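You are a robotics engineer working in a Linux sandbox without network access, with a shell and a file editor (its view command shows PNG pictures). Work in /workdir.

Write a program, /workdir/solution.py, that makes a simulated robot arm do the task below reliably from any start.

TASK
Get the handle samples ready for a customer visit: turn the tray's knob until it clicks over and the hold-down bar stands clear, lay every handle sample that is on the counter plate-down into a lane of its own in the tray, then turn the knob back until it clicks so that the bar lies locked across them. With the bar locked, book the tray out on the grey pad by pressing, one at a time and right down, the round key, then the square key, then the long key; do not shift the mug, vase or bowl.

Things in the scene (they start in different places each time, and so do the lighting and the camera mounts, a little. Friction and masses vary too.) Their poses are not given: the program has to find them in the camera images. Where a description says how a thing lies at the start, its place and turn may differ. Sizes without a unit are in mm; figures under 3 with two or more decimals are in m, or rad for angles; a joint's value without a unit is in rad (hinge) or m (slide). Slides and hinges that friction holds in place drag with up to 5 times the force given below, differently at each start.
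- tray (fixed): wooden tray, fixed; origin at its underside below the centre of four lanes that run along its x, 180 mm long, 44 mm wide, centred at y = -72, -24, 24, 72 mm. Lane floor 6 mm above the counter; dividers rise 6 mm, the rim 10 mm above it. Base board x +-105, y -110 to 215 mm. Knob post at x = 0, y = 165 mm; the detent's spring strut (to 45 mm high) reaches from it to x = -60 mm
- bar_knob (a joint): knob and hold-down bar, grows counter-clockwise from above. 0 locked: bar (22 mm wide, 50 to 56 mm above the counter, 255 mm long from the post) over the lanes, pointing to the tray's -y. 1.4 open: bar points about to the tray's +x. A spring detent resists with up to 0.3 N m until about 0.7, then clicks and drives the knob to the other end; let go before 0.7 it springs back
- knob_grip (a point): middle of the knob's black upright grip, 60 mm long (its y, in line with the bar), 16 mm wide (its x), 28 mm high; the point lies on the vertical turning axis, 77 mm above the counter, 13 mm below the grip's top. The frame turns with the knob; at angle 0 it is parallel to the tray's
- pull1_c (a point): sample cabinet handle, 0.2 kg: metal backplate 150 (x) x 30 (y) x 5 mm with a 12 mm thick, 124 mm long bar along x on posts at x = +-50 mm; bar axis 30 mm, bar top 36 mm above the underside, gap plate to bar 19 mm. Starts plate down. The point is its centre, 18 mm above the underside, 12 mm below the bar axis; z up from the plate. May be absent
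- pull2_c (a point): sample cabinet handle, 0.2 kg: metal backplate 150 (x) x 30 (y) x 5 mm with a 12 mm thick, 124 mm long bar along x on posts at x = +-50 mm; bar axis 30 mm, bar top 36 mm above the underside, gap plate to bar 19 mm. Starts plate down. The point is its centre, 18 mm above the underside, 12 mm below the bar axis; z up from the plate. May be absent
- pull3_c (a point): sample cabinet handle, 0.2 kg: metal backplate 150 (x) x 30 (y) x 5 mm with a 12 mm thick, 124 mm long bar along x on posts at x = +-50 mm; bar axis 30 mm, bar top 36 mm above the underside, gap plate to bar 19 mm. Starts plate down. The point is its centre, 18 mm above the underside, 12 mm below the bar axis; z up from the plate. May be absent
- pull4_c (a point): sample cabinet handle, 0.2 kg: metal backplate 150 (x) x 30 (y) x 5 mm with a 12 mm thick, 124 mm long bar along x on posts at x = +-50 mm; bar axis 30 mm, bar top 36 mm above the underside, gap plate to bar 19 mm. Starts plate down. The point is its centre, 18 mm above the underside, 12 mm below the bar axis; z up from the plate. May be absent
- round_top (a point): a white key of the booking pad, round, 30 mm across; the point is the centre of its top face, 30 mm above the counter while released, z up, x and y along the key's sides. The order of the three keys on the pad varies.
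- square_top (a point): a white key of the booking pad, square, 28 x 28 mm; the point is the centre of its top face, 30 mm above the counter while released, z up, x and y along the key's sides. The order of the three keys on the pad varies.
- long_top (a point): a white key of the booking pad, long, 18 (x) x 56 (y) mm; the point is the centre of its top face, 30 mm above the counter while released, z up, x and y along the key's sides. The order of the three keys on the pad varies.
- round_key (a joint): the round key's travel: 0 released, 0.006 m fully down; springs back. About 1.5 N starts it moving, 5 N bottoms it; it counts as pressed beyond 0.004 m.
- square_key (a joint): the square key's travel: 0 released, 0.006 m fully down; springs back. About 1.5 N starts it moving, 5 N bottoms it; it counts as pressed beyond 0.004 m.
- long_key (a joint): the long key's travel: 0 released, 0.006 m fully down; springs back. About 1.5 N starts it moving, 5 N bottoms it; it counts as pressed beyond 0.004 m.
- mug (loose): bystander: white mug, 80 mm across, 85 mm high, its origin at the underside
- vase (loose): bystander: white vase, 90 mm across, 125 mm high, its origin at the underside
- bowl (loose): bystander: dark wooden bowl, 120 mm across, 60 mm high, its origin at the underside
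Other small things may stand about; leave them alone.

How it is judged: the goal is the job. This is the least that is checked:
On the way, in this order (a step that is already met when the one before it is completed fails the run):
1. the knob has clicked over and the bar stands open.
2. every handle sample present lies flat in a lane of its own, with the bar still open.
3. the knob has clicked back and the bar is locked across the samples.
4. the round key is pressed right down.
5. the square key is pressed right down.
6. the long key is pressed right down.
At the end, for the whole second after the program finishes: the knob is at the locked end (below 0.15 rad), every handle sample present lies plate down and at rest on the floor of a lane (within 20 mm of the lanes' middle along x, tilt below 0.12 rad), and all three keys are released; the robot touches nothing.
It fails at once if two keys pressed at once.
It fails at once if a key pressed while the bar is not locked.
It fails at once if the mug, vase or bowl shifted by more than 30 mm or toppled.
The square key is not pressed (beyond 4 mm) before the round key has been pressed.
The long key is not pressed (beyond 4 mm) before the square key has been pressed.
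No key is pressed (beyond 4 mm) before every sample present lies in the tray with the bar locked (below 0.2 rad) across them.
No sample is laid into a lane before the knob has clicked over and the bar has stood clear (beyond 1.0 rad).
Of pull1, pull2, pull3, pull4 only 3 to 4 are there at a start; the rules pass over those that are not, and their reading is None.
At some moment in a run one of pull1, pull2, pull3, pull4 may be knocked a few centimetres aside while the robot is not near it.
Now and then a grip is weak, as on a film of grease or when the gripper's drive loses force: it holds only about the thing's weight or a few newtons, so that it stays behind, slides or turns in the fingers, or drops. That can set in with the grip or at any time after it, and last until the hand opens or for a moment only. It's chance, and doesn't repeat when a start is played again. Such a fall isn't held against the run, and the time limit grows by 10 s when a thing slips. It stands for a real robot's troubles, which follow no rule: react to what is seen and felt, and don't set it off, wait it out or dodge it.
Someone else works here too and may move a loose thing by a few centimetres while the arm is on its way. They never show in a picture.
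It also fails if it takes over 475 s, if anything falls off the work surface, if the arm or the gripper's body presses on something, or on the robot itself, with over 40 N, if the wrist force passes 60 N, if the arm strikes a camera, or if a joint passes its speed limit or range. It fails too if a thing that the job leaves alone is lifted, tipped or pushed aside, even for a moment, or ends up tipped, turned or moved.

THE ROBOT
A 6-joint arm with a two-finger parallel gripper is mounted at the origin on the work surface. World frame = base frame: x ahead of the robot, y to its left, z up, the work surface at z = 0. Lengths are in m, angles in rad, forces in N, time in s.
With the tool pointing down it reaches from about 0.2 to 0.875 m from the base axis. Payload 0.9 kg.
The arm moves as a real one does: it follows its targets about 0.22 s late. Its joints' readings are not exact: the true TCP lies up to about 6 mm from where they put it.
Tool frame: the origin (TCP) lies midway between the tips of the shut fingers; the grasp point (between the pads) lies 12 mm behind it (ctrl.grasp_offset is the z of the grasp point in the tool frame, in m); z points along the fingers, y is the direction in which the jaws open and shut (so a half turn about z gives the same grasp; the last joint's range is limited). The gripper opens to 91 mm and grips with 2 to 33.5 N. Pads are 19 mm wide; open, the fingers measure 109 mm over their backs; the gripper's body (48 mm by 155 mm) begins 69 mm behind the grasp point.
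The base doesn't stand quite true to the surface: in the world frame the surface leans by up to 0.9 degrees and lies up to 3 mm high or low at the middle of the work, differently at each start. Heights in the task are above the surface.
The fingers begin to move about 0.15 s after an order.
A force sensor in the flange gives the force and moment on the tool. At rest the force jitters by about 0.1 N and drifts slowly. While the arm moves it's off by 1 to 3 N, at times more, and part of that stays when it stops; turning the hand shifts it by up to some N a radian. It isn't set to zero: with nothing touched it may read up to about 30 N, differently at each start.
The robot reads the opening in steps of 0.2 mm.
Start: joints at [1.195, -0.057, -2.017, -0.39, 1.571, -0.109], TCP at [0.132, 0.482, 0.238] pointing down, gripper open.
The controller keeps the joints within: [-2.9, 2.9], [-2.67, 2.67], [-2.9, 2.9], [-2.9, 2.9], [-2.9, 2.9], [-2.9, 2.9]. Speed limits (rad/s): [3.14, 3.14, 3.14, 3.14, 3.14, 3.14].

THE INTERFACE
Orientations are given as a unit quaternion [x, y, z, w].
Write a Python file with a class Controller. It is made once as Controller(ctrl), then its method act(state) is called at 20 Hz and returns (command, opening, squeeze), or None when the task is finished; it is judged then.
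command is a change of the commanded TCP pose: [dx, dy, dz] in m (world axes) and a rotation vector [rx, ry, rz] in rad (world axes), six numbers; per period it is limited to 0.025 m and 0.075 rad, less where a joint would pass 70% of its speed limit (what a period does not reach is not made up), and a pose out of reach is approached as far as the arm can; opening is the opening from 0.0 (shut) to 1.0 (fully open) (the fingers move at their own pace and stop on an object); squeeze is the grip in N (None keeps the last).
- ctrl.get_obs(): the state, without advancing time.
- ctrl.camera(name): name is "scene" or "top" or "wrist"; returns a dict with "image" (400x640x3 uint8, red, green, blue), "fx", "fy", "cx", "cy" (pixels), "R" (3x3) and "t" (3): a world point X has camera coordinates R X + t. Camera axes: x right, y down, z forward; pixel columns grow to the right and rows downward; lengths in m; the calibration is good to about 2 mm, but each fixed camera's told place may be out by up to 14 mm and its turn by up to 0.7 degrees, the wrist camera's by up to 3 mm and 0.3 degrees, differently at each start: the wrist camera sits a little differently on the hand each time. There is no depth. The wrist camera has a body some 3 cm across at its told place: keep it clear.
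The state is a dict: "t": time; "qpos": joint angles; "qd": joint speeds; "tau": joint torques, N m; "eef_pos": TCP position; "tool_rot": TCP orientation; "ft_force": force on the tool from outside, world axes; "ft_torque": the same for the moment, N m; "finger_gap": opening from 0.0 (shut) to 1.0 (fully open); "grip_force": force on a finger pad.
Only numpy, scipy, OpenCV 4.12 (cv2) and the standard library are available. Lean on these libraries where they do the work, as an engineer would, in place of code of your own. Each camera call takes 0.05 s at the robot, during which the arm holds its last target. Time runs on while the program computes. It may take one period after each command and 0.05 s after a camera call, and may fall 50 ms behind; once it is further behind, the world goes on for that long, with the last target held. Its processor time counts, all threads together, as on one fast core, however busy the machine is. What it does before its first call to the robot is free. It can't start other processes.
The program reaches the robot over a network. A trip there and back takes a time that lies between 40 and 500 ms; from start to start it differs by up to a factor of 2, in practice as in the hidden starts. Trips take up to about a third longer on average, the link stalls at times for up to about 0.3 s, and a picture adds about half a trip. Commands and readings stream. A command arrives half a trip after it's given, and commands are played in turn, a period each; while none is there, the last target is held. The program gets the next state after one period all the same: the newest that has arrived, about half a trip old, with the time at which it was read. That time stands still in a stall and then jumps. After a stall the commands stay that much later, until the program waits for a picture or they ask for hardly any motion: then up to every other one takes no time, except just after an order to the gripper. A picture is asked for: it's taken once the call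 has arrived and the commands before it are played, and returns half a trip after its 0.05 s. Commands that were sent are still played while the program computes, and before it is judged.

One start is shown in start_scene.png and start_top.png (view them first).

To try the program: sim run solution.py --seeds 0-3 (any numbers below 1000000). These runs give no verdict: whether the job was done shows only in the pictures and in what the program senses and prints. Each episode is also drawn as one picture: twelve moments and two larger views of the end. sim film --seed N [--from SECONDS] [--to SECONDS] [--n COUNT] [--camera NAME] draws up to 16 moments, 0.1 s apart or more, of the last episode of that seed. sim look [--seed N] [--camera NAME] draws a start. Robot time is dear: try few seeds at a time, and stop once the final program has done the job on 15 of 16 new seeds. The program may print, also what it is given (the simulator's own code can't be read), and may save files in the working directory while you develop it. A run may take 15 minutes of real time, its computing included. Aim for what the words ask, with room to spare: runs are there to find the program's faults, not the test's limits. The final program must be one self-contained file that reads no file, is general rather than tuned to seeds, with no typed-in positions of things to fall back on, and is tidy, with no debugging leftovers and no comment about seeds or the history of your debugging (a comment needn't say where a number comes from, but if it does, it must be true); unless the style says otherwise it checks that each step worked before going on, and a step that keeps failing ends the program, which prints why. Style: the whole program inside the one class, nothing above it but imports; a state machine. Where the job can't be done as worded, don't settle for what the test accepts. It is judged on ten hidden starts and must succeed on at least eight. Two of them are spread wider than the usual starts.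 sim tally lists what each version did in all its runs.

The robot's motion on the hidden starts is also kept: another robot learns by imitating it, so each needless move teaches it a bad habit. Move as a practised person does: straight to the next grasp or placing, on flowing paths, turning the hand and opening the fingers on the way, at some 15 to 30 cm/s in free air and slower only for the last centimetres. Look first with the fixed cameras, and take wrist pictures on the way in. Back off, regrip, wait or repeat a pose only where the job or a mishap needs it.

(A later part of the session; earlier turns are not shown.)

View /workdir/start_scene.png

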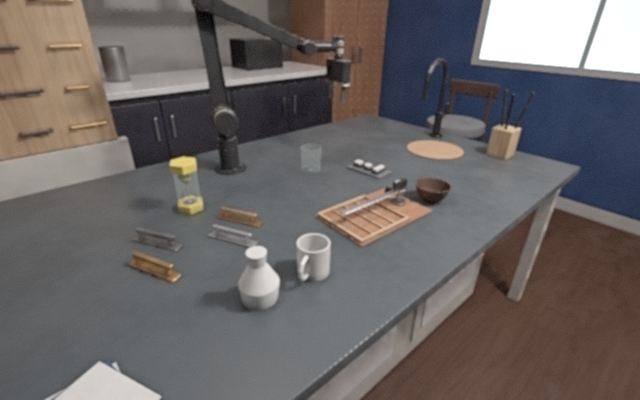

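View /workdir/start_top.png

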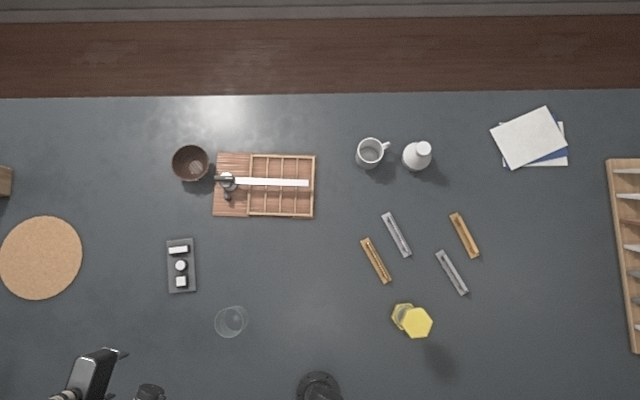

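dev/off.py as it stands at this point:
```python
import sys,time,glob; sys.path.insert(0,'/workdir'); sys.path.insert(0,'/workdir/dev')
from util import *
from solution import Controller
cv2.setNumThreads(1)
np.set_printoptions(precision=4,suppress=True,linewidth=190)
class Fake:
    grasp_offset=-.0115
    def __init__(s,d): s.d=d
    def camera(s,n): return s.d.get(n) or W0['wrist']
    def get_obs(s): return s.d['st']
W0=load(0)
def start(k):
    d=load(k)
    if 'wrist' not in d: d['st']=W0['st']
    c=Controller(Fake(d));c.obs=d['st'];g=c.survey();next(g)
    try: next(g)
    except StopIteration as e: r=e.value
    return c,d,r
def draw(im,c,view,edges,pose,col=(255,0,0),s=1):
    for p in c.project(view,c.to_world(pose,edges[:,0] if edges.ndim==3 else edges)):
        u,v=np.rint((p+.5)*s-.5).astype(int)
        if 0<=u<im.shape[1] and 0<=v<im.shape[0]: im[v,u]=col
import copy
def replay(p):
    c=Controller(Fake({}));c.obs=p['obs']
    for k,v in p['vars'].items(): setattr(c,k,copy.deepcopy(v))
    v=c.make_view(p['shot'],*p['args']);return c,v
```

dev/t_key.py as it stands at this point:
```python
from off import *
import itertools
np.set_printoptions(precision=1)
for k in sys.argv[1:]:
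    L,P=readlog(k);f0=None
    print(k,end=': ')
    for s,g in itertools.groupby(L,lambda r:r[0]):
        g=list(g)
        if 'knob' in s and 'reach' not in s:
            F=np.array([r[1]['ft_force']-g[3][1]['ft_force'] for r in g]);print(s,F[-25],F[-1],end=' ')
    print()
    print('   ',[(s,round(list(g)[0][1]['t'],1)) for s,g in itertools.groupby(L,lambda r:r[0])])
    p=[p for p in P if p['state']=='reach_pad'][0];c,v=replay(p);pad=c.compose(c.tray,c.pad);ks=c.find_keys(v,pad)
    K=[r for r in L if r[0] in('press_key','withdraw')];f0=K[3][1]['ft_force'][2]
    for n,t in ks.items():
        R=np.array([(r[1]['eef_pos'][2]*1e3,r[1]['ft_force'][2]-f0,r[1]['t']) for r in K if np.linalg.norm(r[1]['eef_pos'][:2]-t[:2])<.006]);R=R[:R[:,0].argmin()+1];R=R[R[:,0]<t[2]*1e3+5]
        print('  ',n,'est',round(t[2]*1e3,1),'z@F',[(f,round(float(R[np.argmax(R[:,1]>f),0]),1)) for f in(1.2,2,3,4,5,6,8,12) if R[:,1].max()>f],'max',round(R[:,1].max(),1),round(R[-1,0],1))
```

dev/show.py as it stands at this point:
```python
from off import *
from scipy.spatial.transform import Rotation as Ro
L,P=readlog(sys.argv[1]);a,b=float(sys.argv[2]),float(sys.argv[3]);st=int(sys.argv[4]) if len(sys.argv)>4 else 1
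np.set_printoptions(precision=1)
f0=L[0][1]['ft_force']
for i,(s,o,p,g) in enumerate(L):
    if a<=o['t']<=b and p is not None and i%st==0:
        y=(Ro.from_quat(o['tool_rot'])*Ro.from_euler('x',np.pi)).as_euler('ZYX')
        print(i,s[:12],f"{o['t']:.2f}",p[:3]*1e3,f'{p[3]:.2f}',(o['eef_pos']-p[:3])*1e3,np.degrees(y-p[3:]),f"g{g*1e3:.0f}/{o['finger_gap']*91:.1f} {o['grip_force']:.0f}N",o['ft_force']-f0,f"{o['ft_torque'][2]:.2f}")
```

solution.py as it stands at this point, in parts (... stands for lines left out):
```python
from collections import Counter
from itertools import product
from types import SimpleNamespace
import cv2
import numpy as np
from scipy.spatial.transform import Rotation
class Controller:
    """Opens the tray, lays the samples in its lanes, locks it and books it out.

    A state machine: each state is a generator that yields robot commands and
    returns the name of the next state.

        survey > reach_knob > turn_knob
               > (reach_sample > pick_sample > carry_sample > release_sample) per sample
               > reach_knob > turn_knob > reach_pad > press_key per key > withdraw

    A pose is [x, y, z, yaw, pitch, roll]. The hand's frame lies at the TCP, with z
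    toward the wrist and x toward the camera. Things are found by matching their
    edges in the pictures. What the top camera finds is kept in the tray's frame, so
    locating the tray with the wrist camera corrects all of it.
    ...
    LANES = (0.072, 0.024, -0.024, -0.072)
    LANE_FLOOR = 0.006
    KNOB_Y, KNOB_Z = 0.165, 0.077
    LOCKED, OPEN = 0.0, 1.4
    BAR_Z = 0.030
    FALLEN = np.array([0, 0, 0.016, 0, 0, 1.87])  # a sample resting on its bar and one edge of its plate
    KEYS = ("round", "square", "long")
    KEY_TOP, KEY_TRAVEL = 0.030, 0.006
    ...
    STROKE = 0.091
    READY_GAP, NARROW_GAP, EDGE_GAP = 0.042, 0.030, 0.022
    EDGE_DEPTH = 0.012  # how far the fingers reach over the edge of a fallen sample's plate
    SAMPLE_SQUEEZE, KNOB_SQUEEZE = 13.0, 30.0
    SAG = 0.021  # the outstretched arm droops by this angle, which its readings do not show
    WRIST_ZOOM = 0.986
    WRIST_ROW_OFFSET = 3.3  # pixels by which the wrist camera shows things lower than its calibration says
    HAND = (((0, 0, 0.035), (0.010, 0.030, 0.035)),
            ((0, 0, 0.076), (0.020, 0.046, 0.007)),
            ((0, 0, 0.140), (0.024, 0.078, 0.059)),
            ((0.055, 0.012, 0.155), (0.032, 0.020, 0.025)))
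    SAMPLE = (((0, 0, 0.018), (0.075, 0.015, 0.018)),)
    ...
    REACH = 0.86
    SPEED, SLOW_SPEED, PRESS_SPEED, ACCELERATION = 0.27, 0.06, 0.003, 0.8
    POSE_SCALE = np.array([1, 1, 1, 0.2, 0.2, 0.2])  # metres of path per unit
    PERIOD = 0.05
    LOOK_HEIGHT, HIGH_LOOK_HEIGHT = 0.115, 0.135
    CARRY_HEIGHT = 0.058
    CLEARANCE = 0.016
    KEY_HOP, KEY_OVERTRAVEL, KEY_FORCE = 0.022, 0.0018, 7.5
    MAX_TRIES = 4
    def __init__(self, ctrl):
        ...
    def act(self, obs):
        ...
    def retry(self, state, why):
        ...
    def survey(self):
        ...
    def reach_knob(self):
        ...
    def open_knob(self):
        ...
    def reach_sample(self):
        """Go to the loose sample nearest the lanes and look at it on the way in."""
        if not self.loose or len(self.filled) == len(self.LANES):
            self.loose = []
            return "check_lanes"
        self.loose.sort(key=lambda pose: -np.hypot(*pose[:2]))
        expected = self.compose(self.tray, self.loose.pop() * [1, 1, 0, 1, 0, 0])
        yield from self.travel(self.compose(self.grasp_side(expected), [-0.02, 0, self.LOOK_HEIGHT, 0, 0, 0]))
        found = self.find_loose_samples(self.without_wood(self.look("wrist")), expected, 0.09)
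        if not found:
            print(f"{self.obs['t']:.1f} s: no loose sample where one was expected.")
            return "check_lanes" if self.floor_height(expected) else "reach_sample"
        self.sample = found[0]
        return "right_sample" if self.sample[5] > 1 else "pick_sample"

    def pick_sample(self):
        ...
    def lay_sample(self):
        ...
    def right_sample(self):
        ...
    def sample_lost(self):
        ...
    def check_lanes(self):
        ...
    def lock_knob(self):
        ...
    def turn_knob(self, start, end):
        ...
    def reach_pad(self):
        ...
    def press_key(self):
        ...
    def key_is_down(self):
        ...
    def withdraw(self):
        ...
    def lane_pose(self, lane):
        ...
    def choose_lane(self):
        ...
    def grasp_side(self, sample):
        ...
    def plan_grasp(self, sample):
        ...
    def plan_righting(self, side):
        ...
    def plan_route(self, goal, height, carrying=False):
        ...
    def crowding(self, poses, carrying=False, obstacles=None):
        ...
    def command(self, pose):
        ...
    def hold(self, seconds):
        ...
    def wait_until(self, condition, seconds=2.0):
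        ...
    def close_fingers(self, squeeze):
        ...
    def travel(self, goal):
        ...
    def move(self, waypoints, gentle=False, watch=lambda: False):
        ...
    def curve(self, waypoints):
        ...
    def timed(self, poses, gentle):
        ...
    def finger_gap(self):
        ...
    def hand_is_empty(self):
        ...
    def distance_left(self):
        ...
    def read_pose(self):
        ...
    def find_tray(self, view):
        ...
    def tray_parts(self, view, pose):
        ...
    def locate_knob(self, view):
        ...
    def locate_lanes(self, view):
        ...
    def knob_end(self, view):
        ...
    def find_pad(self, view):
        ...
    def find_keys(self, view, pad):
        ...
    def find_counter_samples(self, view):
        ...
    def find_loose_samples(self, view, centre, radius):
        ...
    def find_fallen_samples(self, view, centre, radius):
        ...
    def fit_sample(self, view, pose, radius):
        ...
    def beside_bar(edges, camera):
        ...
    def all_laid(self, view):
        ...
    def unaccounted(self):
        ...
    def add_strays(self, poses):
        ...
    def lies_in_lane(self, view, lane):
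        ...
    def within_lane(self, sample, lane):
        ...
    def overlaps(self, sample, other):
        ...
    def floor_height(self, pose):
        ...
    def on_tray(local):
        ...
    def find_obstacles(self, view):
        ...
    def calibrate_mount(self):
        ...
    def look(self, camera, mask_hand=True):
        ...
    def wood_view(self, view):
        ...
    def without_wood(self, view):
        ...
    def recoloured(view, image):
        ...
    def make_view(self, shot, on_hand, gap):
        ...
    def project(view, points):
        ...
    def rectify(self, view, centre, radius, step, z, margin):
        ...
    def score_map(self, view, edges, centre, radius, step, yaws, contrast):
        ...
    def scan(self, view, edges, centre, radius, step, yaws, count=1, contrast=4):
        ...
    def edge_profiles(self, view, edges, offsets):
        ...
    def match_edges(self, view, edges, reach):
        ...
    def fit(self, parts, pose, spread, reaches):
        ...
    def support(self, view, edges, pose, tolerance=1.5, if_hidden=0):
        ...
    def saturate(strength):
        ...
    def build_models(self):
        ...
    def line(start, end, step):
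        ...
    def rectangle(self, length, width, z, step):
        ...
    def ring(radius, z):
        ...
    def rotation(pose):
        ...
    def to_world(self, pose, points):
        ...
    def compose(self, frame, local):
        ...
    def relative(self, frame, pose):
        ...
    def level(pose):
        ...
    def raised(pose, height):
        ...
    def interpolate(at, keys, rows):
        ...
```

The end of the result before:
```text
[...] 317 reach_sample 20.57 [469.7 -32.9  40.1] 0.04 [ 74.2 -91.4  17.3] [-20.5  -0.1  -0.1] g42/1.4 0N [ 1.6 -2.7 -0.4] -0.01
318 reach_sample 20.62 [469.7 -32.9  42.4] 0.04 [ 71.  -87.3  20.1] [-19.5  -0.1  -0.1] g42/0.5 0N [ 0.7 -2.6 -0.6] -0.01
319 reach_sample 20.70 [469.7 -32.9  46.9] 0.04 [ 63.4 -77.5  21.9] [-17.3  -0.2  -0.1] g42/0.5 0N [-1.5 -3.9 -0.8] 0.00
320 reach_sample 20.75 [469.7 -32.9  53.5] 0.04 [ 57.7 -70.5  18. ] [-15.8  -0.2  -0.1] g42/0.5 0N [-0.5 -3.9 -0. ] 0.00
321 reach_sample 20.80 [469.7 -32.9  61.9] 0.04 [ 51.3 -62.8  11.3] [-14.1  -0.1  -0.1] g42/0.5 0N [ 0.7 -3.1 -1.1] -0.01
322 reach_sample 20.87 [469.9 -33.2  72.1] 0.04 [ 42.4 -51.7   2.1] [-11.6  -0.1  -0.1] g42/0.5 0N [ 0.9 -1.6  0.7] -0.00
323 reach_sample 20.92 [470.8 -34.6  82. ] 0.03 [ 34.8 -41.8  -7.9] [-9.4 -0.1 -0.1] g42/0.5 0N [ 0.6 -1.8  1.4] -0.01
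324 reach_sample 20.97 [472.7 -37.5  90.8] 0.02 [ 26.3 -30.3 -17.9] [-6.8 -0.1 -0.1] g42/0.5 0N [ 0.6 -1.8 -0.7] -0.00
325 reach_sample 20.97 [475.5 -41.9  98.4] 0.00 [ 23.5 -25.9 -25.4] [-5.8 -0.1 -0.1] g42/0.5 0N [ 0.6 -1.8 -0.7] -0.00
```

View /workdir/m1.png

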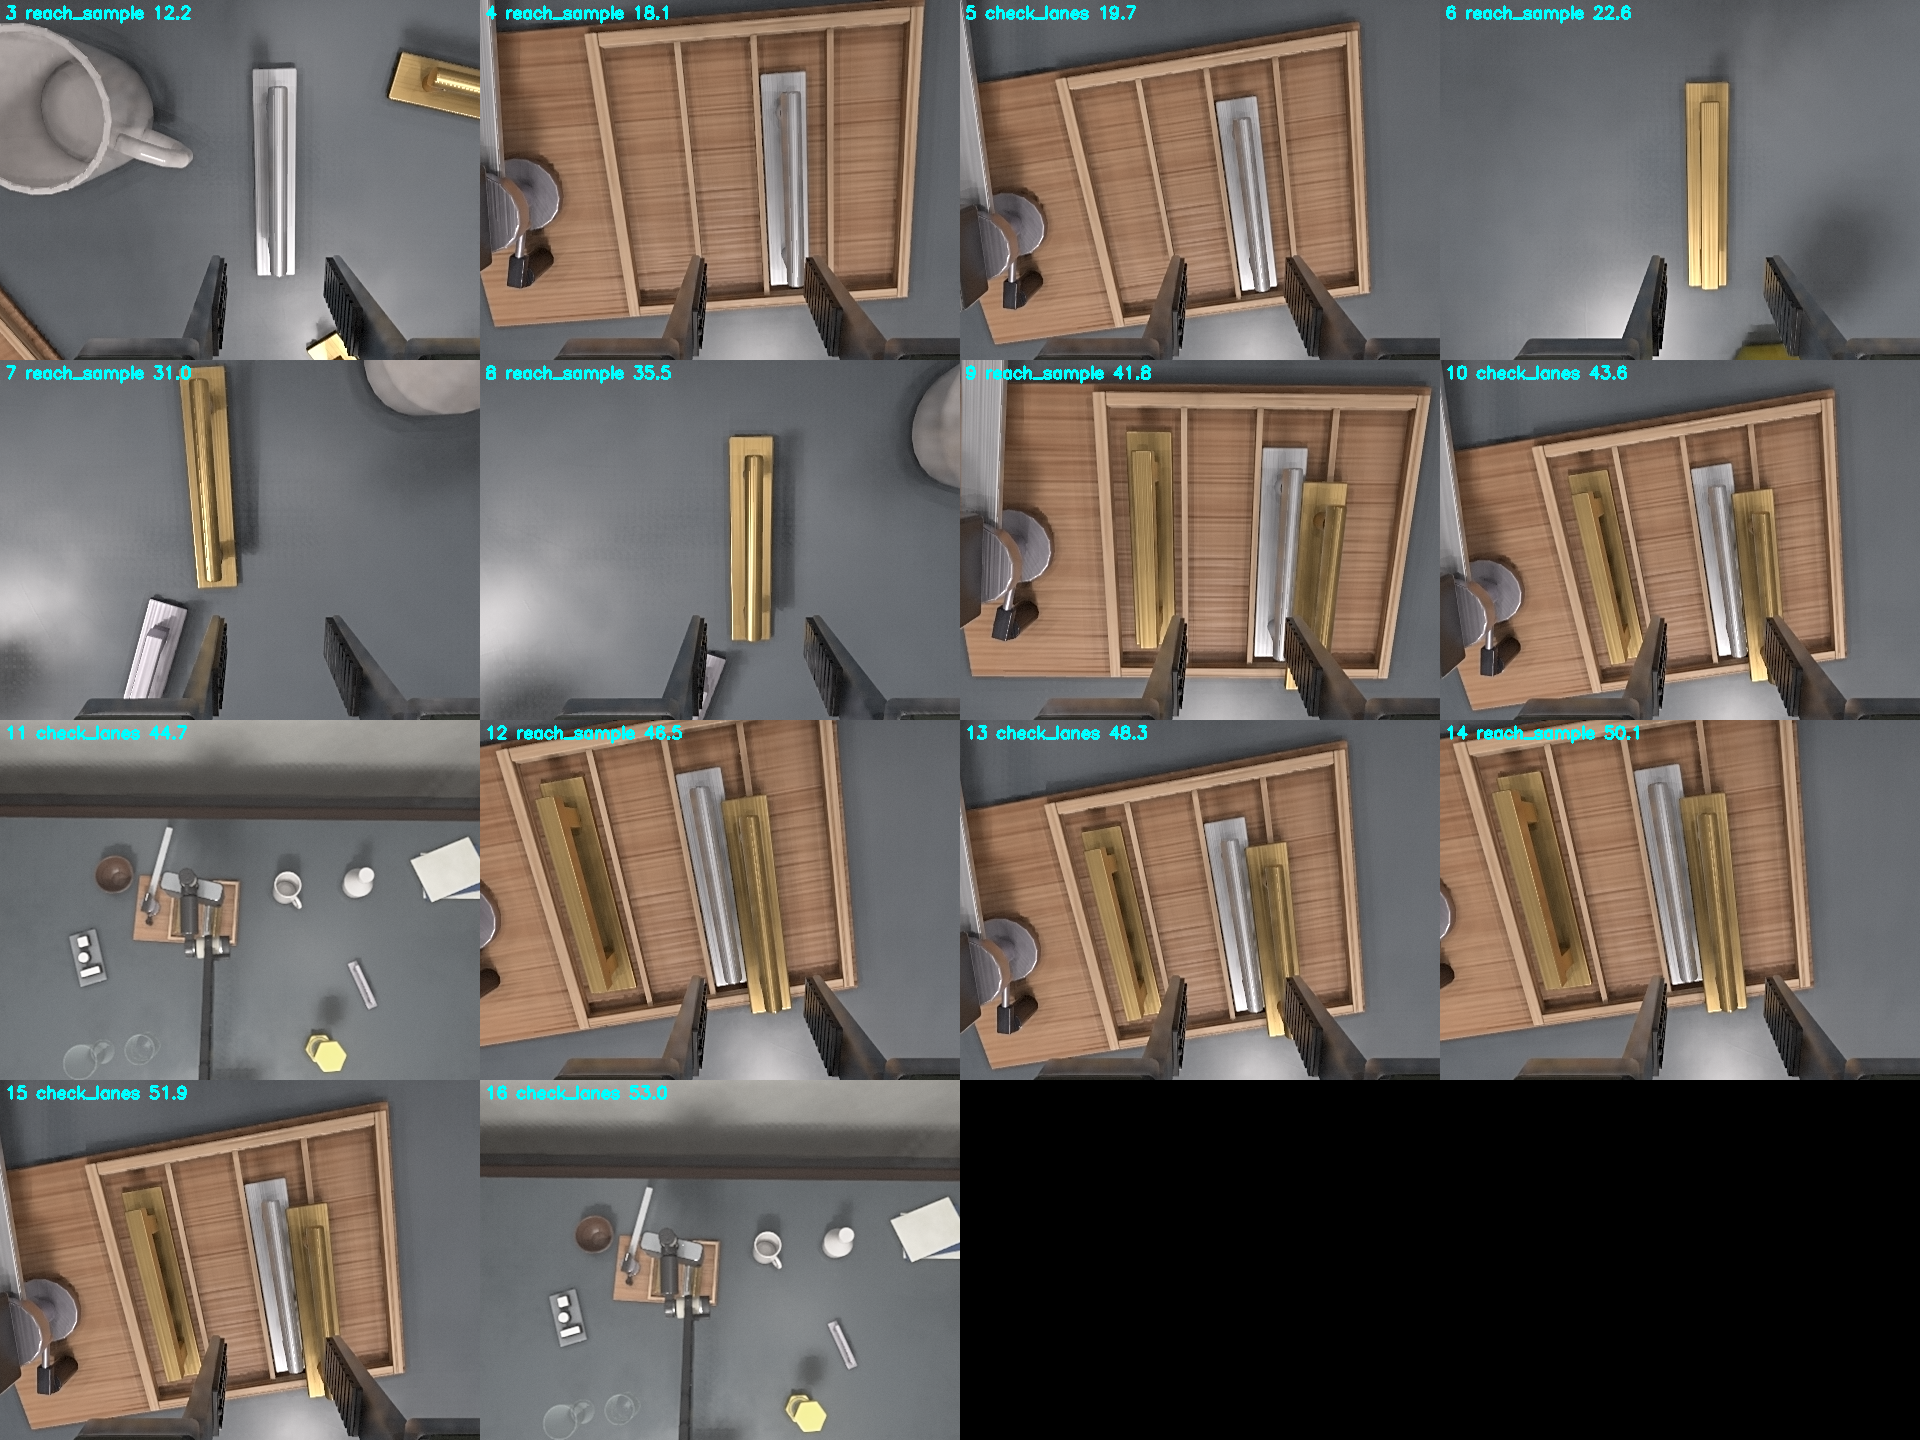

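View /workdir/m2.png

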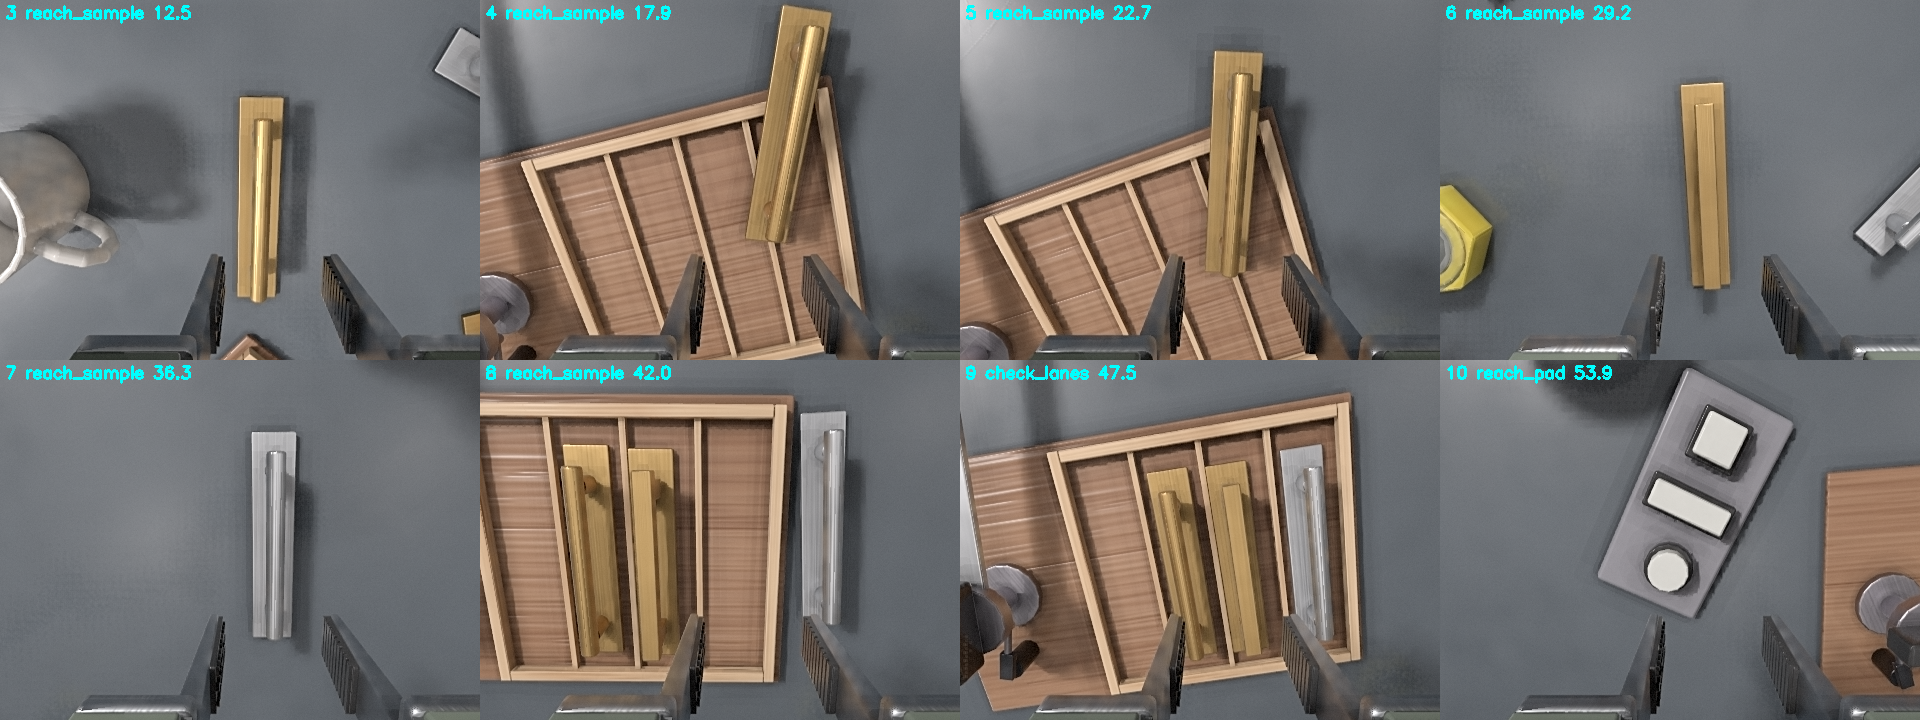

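```bash
cd /workdir/dev && cat > t_pk.py <<'P'
from off import *
import itertools
np.set_printoptions(precision=1)
for k in sys.argv[1:]:
    L,P=readlog(k);f0=np.median([r[1]['ft_force'] for r in L],axis=0);print(k,'tray z',P[-1]['vars']['tray'][2]*1e3)
    print('  ',*[f"{s[:6]}@{g[0][1]['t']:.0f}:{max(np.linalg.norm(r[1]['ft_force']-f0) for r in g):.0f}N"+(f"(z{g[-1][2][2]*1e3:.0f})" if s=='pick_sample' else '') for s,g in((s,list(g)) for s,g in itertools.groupby(L,lambda r:r[0]))])
P
python3 t_pk.py d3 d6 d95; python3 t_key.py d3
cat > t_r.py <<'P'
from off import *
np.set_printoptions(precision=2)
out=[]
for k,I in (('d6',(4,7,9,10,12,14)),('d95',(4,6,9)),('d3',(4,5,8))):
    L,P=readlog(k)
    for i in I:
        c,v=replay(P[i]);c.overlaps=lambda a,b:np.all(np.abs(c.relative(c.level(a),b)[:2])<[.085,.02])
        e=c.pose.copy();e[2]=c.tray[2];w=c.without_wood(v);H=c.find_loose_samples(w,e,.11);im=v.image.copy()
        bar=np.vstack([c.line((-.058,y,.033),(.058,y,.033),.003) for y in(-.006,.006)])
        for h in H:
            rolls=np.arange(-.45,.46,.03);S=[c.support(w,bar,h+[0,0,0,0,0,r],tolerance=1.2) for r in rolls];r=rolls[np.argmax(S)]
            print(k,i,c.relative(c.tray,h)*[1e3,1e3,1e3,1,1,1],round(r,2),(np.array(S)*10).astype(int))
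            draw(im,c,v,c.sample_edges,h,(0,255,0));draw(im,c,v,bar,h+[0,0,0,0,0,r])
        im=cv2.resize(im[:340,230:530],None,fx=1.6,fy=1.6,interpolation=cv2.INTER_CUBIC);cv2.putText(im,f'{k} {i}',(5,18),0,.55,(0,255,255),2);out.append(im)
save('../m1.png',grid(out,4))
P
python3 t_r.py
```

View /workdir/m1.png

```text
d3 tray z 1.1087858355431595
   survey@0:2N reach_@0:3N open_k@6:9N reach_@9:9N pick_s@12:2N(z20) lay_sa@14:4N reach_@16:2N pick_s@17:2N(z32) lay_sa@20:4N reach_@21:3N pick_s@22:2N(z30) lay_sa@24:4N reach_@26:3N pick_s@29:3N(z16) lay_sa@31:4N reach_@33:2N pick_s@36:3N(z17) lay_sa@38:4N reach_@40:2N pick_s@41:2N(z18) lay_sa@44:4N check_@45:2N lock_k@47:8N reach_@51:4N press_@53:37N withdr@60:18N done@60:18N
d6 tray z 7.043959404842259
   survey@0:4N reach_@0:6N open_k@6:6N reach_@9:6N pick_s@12:3N(z25) lay_sa@14:5N reach_@16:2N check_@17:2N reach_@19:2N pick_s@22:2N(z27) lay_sa@24:3N reach_@27:4N pick_s@30:5N(z23) lay_sa@33:4N reach_@34:6N pick_s@35:4N(z24) lay_sa@37:5N reach_@40:2N check_@41:1N reach_@43:1N check_@46:2N reach_@48:1N check_@50:2N failed@51:1N
d95 tray z 4.552720647282127
   survey@0:2N reach_@0:3N open_k@6:14N reach_@9:16N pick_s@12:4N(z23) lay_sa@14:4N reach_@17:3N pick_s@18:2N(z21) lay_sa@20:5N reach_@22:3N pick_s@25:3N(z23) lay_sa@27:4N reach_@30:2N pick_s@31:2N(z21) lay_sa@33:4N reach_@35:3N pick_s@38:2N(z25) lay_sa@40:2N reach_@41:7N pick_s@42:2N(z25) lay_sa@44:3N reach_@47:3N pick_s@51:3N(z23) lay_sa@53:5N reach_@56:18N check_@57:1N reach_@59:2N check_@61:2N reach_@62:1N check_@64:1N reach_@66:4N check_@69:3N failed@71:2N
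d3: open_knob [ 2.9 -0.4 -2. ] [ 8.8  1.3 -4.6] lock_knob [0.1 0.3 0.4] [ 0.2  1.5 -0.2] 
    [('survey', 0.0), ('reach_knob', 0.0), ('open_knob', 5.6), ('reach_sample', 9.4), ('pick_sample', 11.8), ('lay_sample', 13.8), ('reach_sample', 15.9), ('pick_sample', 17.1), ('lay_sample', 19.6), ('reach_sample', 20.6), ('pick_sample', 22.0), ('lay_sample', 24.2), ('reach_sample', 26.1), ('pick_sample', 28.5), ('lay_sample', 30.7), ('reach_sample', 33.4), ('pick_sample', 35.7), ('lay_sample', 37.8), ('reach_sample', 40.3), ('pick_sample', 41.3), ('lay_sample', 43.7), ('check_lanes', 45.5), ('lock_knob', 46.8), ('reach_pad', 51.0), ('press_key', 53.1), ('withdraw', 59.8), ('done', 60.4)]
   round est 32.5 z@F [(1.2, 30.0), (2, 28.7), (3, 28.3), (4, 26.3), (5, 24.9), (6, 24.9), (8, 24.9), (12, 24.7)] max 15.7 24.6
   square est 32.5 z@F [(1.2, 31.4), (2, 29.0), (3, 29.0), (4, 26.1), (5, 26.1), (6, 26.1), (8, 25.9), (12, 25.9)] max 25.2 25.6
   long est 32.5 z@F [(1.2, 29.2), (2, 29.2), (3, 28.0), (4, 27.1), (5, 25.5), (6, 25.5), (8, 25.5), (12, 25.3)] max 14.5 25.3
d6 7 [ -54.02 -435.55   -3.51    0.81   -0.01   -0.  ] -0.12 [0 0 0 0 2 2 3 2 2 0 2 9 1 0 0 0 6 3 3 3 4 1 3 4 1 0 5 0 3 0 1]
d6 9 [-29.26 -44.47   5.55  -0.02  -0.01   0.01] -0.03 [2 3 3 1 1 0 1 0 5 2 1 3 0 4 8 1 0 0 0 0 4 1 0 2 0 2 4 1 0 0 0]
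d6 10 [-28.81 -35.39   8.65  -0.14  -0.01   0.01] 0.03 [2 3 3 3 3 3 3 2 2 3 2 2 3 3 2 3 3 3 2 3 2 3 2 3 2 2 3 3 3 2 1]
d6 14 [-30.03 -41.76  17.53  -0.01  -0.01   0.  ] 0.15 [3 0 2 3 0 3 4 2 4 0 3 3 1 0 5 5 0 1 0 2 8 4 3 2 0 0 4 2 0 1 0]
d95 4 [-37.6  -48.86   5.55   0.45  -0.     0.01] 0.06 [0 0 0 4 0 3 1 4 0 0 0 5 5 2 0 0 0 8 7 2 0 0 0 3 1 0 0 0 0 4 4]
d95 6 [-38.28 -56.81   5.47  -0.14   0.     0.01] -0.09 [5 2 3 1 4 1 0 4 4 0 1 5 7 1 0 0 3 1 0 1 0 0 1 3 3 0 0 0 0 0 0]
d95 9 [ 29.96 -94.54   5.08  -0.01   0.     0.01] 0.27 [0 1 3 0 0 3 1 0 0 0 0 0 3 3 0 0 0 0 0 0 0 0 0 0 3 3 0 0 0 0 0]
d3 4 [ 68.36 -73.25  -0.73  -0.38   0.    -0.  ] 0.09 [0 2 4 4 0 0 4 5 0 0 3 1 3 5 0 2 0 3 8 5 0 0 3 0 3 4 0 0 0 3 4]
d3 5 [ 72.71 -72.97  12.32  -0.37   0.    -0.  ] -0.3 [0 0 0 3 1 7 4 0 0 2 1 4 2 1 0 7 3 2 4 0 4 3 1 3 2 0 0 4 3 0 0]
d3 8 [  19.75 -136.93   -0.05    0.07    0.      0.  ] -0.03 [5 6 4 0 1 4 2 3 1 2 3 3 0 3 8 1 1 2 1 3 1 0 2 3 0 0 5 2 1 1 1]
```

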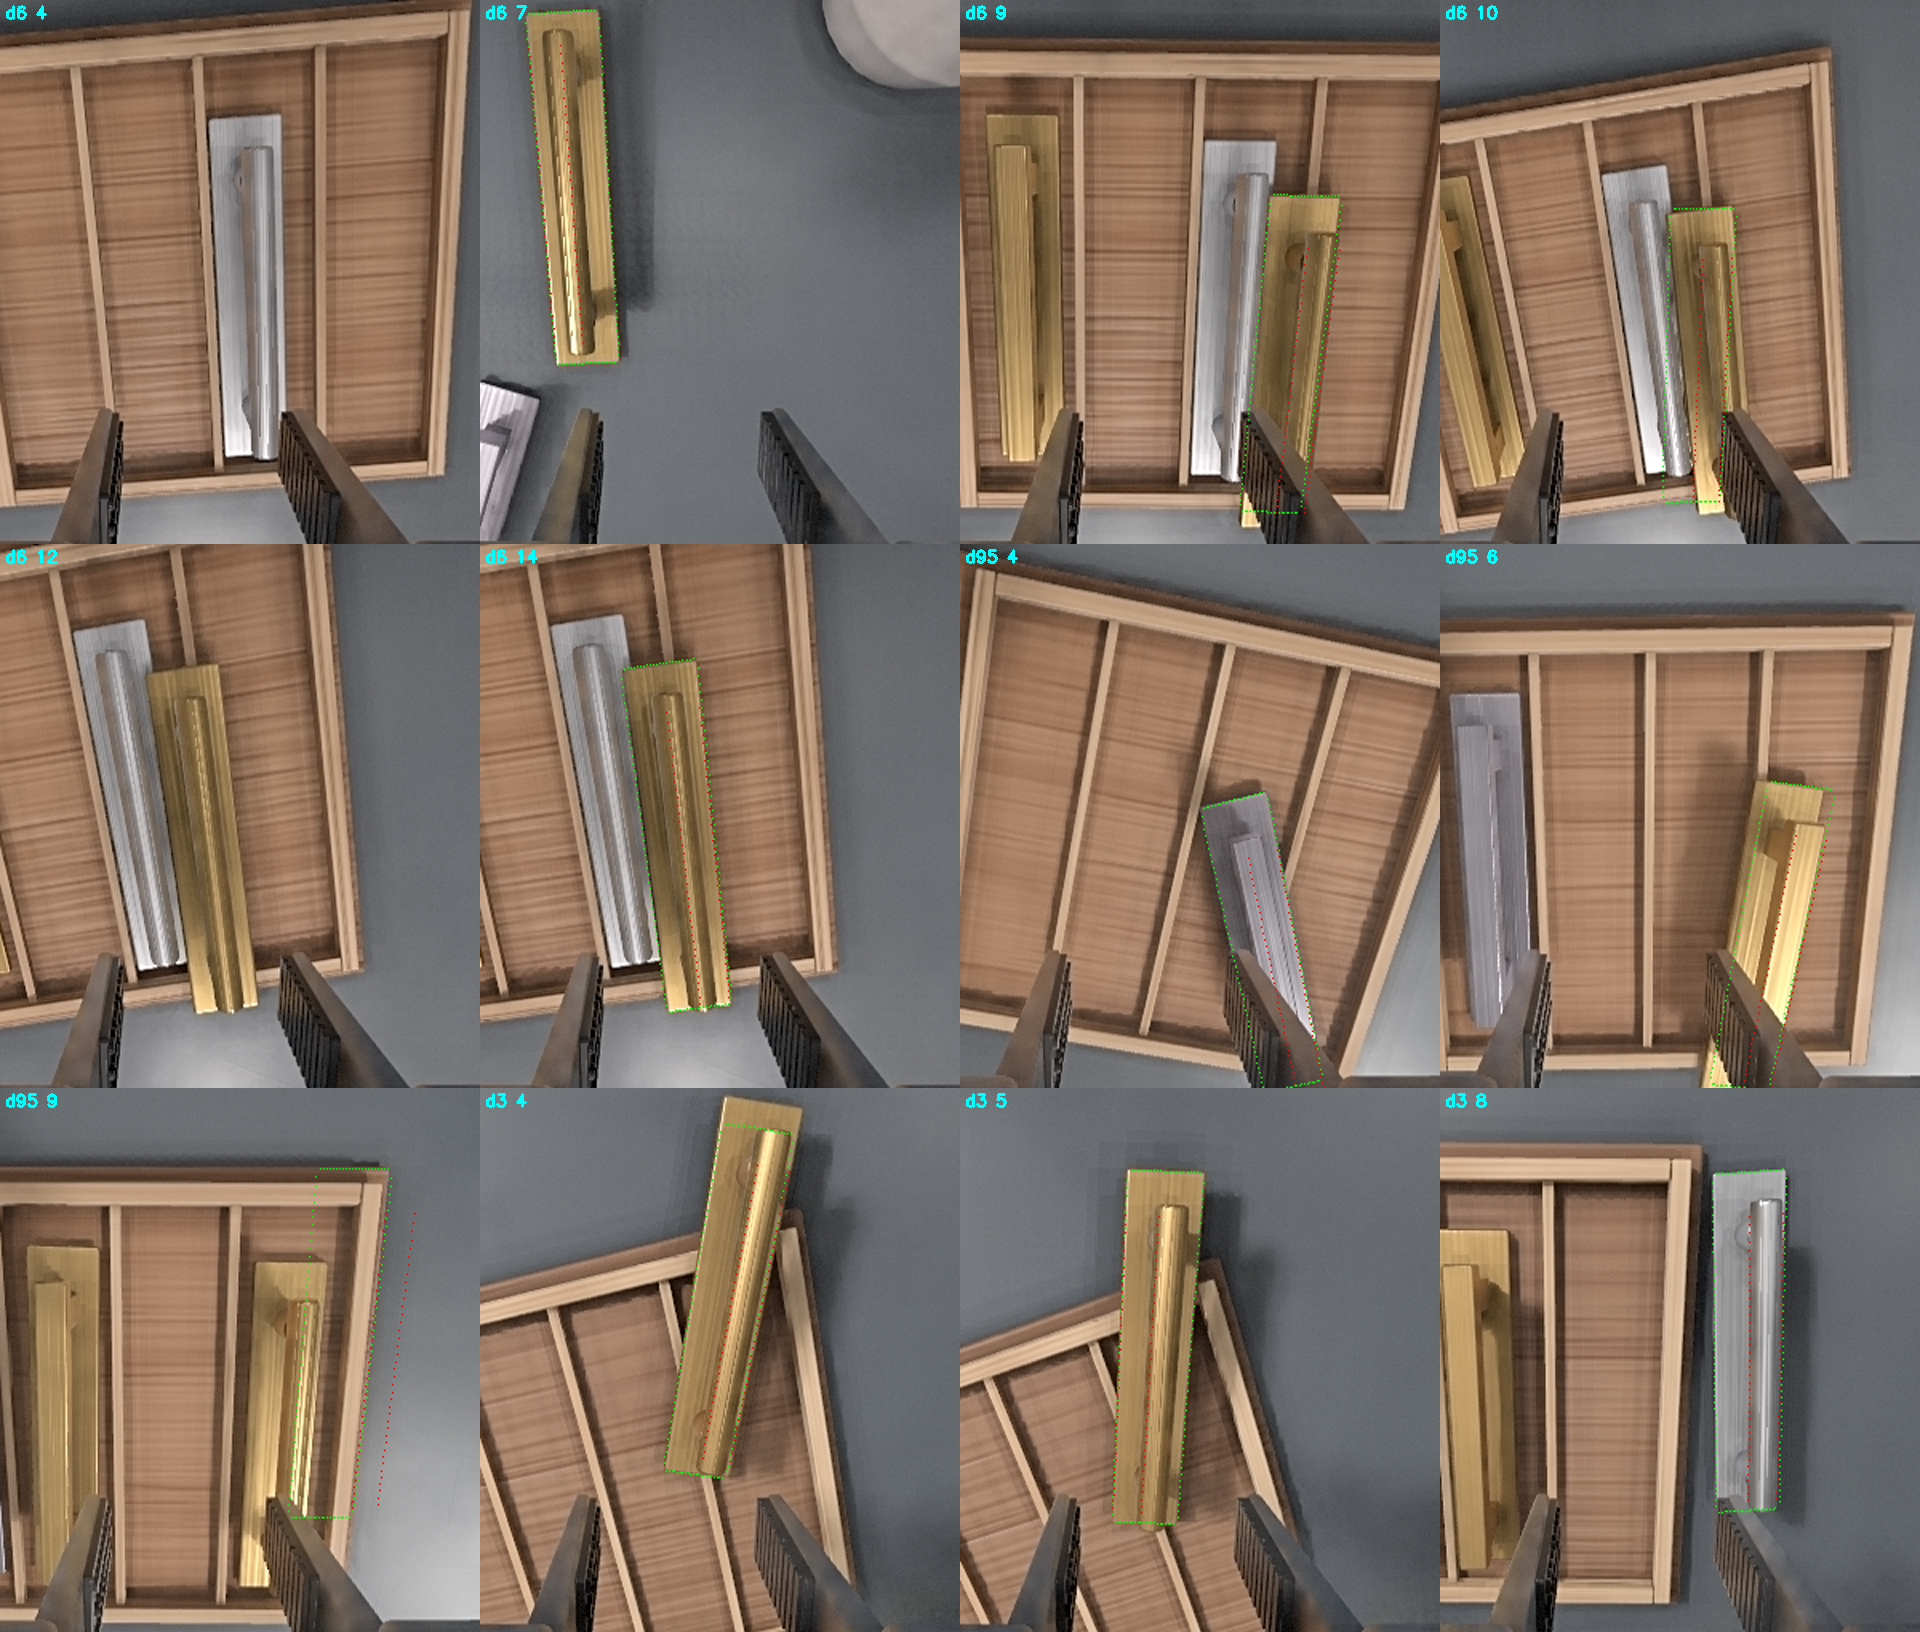

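```bash
cd /workdir/dev && python3 show.py d3 54.6 60 2 | cut -c1-150
```

```text
886 press_key 54.62 [506.6 281.4  34.5] 0.00 [  4.2 -18.9  99.8] [ 0.  -0.2 -0.1] g0/28.3 0N [ 0.2 -1.8  1. ] -0.01
888 press_key 54.74 [506.6 281.4  28.7] 0.00 [  3.6 -16.   94.7] [ 0.  -0.2 -0. ] g0/11.2 0N [ 0.8 -0.8 -0.8] -0.01
890 press_key 54.84 [506.6 281.4  25.6] 0.00 [  2.2 -13.7  87.2] [0. 0. 0.] g0/1.6 0N [ 0.1 -2.4  0.3] -0.01
892 press_key 54.88 [506.6 281.4  25.3] 0.00 [  2.4 -12.6  83.7] [ 0. -0.  0.] g0/0.6 0N [-0.5 -1.6  0.6] -0.01
894 press_key 54.98 [506.6 281.4  25. ] 0.00 [ 2.5 -9.5 69.9] [-0.  -0.1 -0. ] g0/0.5 0N [ 0.4 -1.4  0.8] -0.01
896 press_key 55.14 [506.6 281.4  24.7] 0.00 [ 1.1 -4.  41.5] [-0.  0. -0.] g0/0.5 0N [ 0.3 -2.1 -1.3] -0.00
898 press_key 55.20 [506.6 281.4  24.4] 0.00 [ 0.4 -2.2 32.9] [-0.   0.1  0.1] g0/0.5 0N [ 1.  -2.1 -0.1] -0.01
900 press_key 55.33 [506.6 281.4  24.1] 0.00 [-0.3  0.1 18.7] [0.  0.1 0.1] g0/0.5 0N [ 0.4 -2.   0.4] -0.01
902 press_key 55.43 [506.6 281.4  23.8] 0.00 [-0.3  0.6 11.6] [0.1 0.1 0.1] g0/0.5 0N [-0.3 -1.3 -0.1] -0.01
904 press_key 55.55 [506.6 281.4  23.5] 0.00 [-0.1  0.6  6.4] [0.  0.  0.1] g0/0.5 1N [-1.7 -2.6  1.7] -0.01
906 press_key 55.62 [506.6 281.4  23.2] 0.00 [-0.1  0.6  5.1] [-0.1  0.   0.1] g0/0.5 1N [-1.8 -2.1  2.9] -0.00
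908 press_key 55.72 [506.6 281.4  22.9] 0.00 [-0.1  0.6  4. ] [-0.  -0.1 -0.1] g0/0.5 2N [-2.  -3.4  3.6] -0.01
910 press_key 55.83 [506.6 281.4  22.6] 0.00 [-0.1  0.6  3.4] [ 0.  -0.1 -0.1] g0/0.5 2N [-2.7 -2.7  4.1] -0.02
912 press_key 55.95 [506.6 281.4  22.3] 0.00 [-0.   0.6  3. ] [ 0.1 -0.1 -0.1] g0/0.5 2N [-2.6 -2.8  4.3] -0.01
914 press_key 56.05 [506.6 281.4  22. ] 0.00 [0.  0.6 2.9] [ 0.1 -0.1 -0. ] g0/0.5 3N [-3.6 -3.5  6.1] -0.01
916 press_key 56.12 [506.6 281.4  23.5] 0.00 [0.  0.6 1.3] [ 0.  -0.1  0. ] g0/0.5 4N [-4.6 -4.   7.2] -0.01
918 press_key 56.23 [506.6 281.4  30.9] 0.00 [ 0.1  0.7 -6. ] [ 0.  -0.1  0. ] g0/0.5 5N [-5.6 -4.6  8.7] -0.02
920 press_key 56.33 [509.9 279.9  43.4] 0.00 [ -3.3   2.2 -18.6] [ 0.  -0.1  0. ] g0/0.5 5N [-6.7 -5.2 10. ] -0.02
922 press_key 56.41 [523.8 273.8  51.6] 0.00 [-17.1   8.3 -26.8] [ 0.  -0.1  0. ] g0/0.5 6N [-7.4 -5.3 11.2] -0.02
924 press_key 56.51 [546.4 263.8  54.5] 0.00 [-39.7  18.3 -29.8] [ 0.  -0.2  0. ] g0/0.5 7N [-8.4 -6.  12.4] -0.02
926 press_key 56.62 [570.2 253.2  53.1] 0.00 [-63.5  28.9 -28.4] [ 0.  -0.2  0. ] g0/0.5 7N [-9.5 -6.2 13.9] -0.01
928 press_key 56.67 [587.  245.8  47.1] 0.00 [-80.2  36.3 -22.5] [ 0.  -0.2  0. ] g0/0.5 8N [-10.1  -6.6  14.7] -0.02
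930 press_key 56.77 [593.3 243.   38.4] 0.00 [-86.6  39.1 -13.8] [ 0.  -0.2  0. ] g0/0.5 8N [-10.1  -6.7  15.6] -0.01
932 press_key 56.92 [593.9 242.7  32.3] 0.00 [-87.5  39.3  -5.9] [ 0.  -0.   0.1] g0/0.5 2N [ 0.  -1.4  2.9] -0.01
934 press_key 57.05 [593.9 242.7  26.3] 0.00 [-86.3  37.9   7.5] [0.2 0.4 0.1] g0/0.5 0N [-0.6 -2.5 -0.5] -0.01
936 press_key 57.12 [593.9 242.7  23.1] 0.00 [-80.   35.   16.7] [0.2 0.3 0. ] g0/0.5 0N [-0.5 -0.9 -1.6] -0.00
938 press_key 57.21 [593.9 242.7  22.8] 0.00 [-67.4  30.2  23.9] [0.1 0.1 0.1] g0/0.5 0N [-1.6 -1.4  1.8] -0.01
940 press_key 57.35 [593.9 242.7  22.5] 0.00 [-39.3  18.5  29.3] [ 0.1 -0.1  0.1] g0/0.5 0N [-1.6 -1.1  0.4] -0.00
942 press_key 57.42 [593.9 242.7  22.2] 0.00 [-25.1  11.3  28.2] [-0.  -0.1  0.1] g0/0.5 0N [-0.5 -2.1 -0.7] -0.00
944 press_key 57.52 [593.9 242.7  21.9] 0.00 [-12.2   3.5  24. ] [-0.2 -0.2 -0.2] g0/0.5 0N [ 0.9 -3.  -0.9] -0.01
946 press_key 57.64 [593.9 242.7  21.6] 0.00 [-4.5  0.2 15.8] [-0.2  0.  -0.2] g0/0.5 0N [ 0.4 -2.7 -0.8] -0.02
948 press_key 57.74 [593.9 242.7  21.3] 0.00 [-2.2 -0.2 10.1] [-0.1  0.1 -0.1] g0/0.5 1N [-2.1 -2.5  1.9] -0.01
950 press_key 57.84 [593.9 242.7  21. ] 0.00 [-1.5  0.   6.1] [ 0.   0.1 -0.1] g0/0.5 2N [-3.7 -3.6  2.8] -0.00
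952 press_key 57.93 [593.9 242.7  24.8] 0.00 [-1.1  0.2  1.1] [-0.  -0.  -0.1] g0/0.5 7N [-11.9  -7.   14.2] -0.01
954 press_key 58.03 [593.8 242.8  35.6] 0.00 [-0.8  0.2 -9.8] [-0.  -0.  -0.1] g0/0.5 9N [-16.9  -8.6  17.9] -0.02
956 press_key 58.08 [588.9 245.3  48.6] 0.00 [  4.1  -2.3 -22.9] [ 0.  -0.1 -0.1] g0/0.5 10N [-18.   -9.5  18.9] -0.03
958 press_key 58.17 [576.2 251.6  54.3] 0.00 [ 16.8  -8.6 -28.6] [ 0.  -0.1 -0.2] g0/0.5 11N [-20.3 -10.2  21.2] -0.02
960 press_key 58.34 [560.2 259.7  52.1] 0.00 [ 32.9 -16.7 -26.4] [ 0.  -0.1 -0.2] g0/0.5 12N [-22.4 -11.4  23.6] -0.02
962 press_key 58.44 [552.4 263.6  43.1] 0.00 [ 40.7 -20.6 -17.5] [ 0.  -0.1 -0.2] g0/0.5 12N [-23.5 -11.5  24.9] -0.03
964 press_key 58.49 [551.3 264.2  35.9] 0.00 [ 41.9 -21.2 -10.3] [ 0.  -0.1 -0.2] g0/0.5 13N [-24.1 -11.5  25.1] -0.02
966 press_key 58.55 [551.2 264.2  30.2] 0.00 [ 41.9 -21.2  -4.6] [ 0.  -0.1 -0.2] g0/0.5 13N [-23.8 -11.7  25. ] -0.02
968 press_key 58.73 [551.2 264.2  25.7] 0.00 [ 41.9 -21.2   3.4] [-0.  0. -0.] g0/0.5 1N [-1.9 -2.6  1.2] -0.01
970 press_key 58.79 [551.2 264.2  24.1] 0.00 [ 41.6 -21.4   9.8] [-0.   0.  -0.1] g0/0.5 0N [ 1.5 -0.9 -1.2] -0.00
972 press_key 58.88 [551.2 264.2  23.8] 0.00 [ 38.9 -19.4  18.4] [-0.1 -0.1 -0. ] g0/0.5 0N [ 0.  -2.4 -0.9] -0.00
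974 press_key 59.04 [551.2 264.2  23.5] 0.00 [ 20.9 -10.   26. ] [-0.1 -0.   0. ] g0/0.5 0N [ 1.2 -1.8 -0.5] -0.01
976 press_key 59.14 [551.2 264.2  23.2] 0.00 [ 9.7 -2.9 22.8] [0.2 0.1 0.1] g0/0.5 0N [-1.1 -1.5 -0.8] 0.00
978 press_key 59.24 [551.2 264.2  22.9] 0.00 [ 3.9  0.3 18.6] [0.2 0.  0.3] g0/0.5 0N [ 0.2 -1.7  0.2] -0.01
980 press_key 59.29 [551.2 264.2  22.6] 0.00 [ 2.6  0.7 16.3] [ 0.2 -0.   0.2] g0/0.5 0N [ 0.2 -2.4 -0.7] -0.01
982 press_key 59.39 [551.2 264.2  22.3] 0.00 [ 1.   0.6 10.9] [ 0.1 -0.   0.1] g0/0.5 0N [ 0.1 -2.   0. ] -0.01
984 press_key 59.55 [551.2 264.2  22. ] 0.00 [0.9 0.6 6. ] [ 0.1 -0.1  0.1] g0/0.5 2N [-1.2 -2.3  3.4] -0.01
986 press_key 59.61 [551.2 264.2  21.7] 0.00 [0.9 0.6 5.3] [ 0.1 -0.1  0.1] g0/0.5 2N [-0.7 -1.9  4.1] -0.00
988 press_key 59.73 [551.2 264.2  21.4] 0.00 [1.  0.6 4.3] [ 0.  -0.2  0.1] g0/0.5 2N [-1.7 -1.2  4.8] 0.01
990 withdraw 59.83 [551.2 264.2  22.9] 0.00 [1.  0.6 2.6] [ 0.  -0.2  0.1] g0/0.5 4N [-3.7 -2.6  7.9] 0.00
992 withdraw 59.91 [551.2 264.2  30.3] 0.00 [ 1.1  0.6 -4.8] [ 0.  -0.2  0.1] g0/0.5 5N [-4.5 -2.8  9.1] 0.00
```

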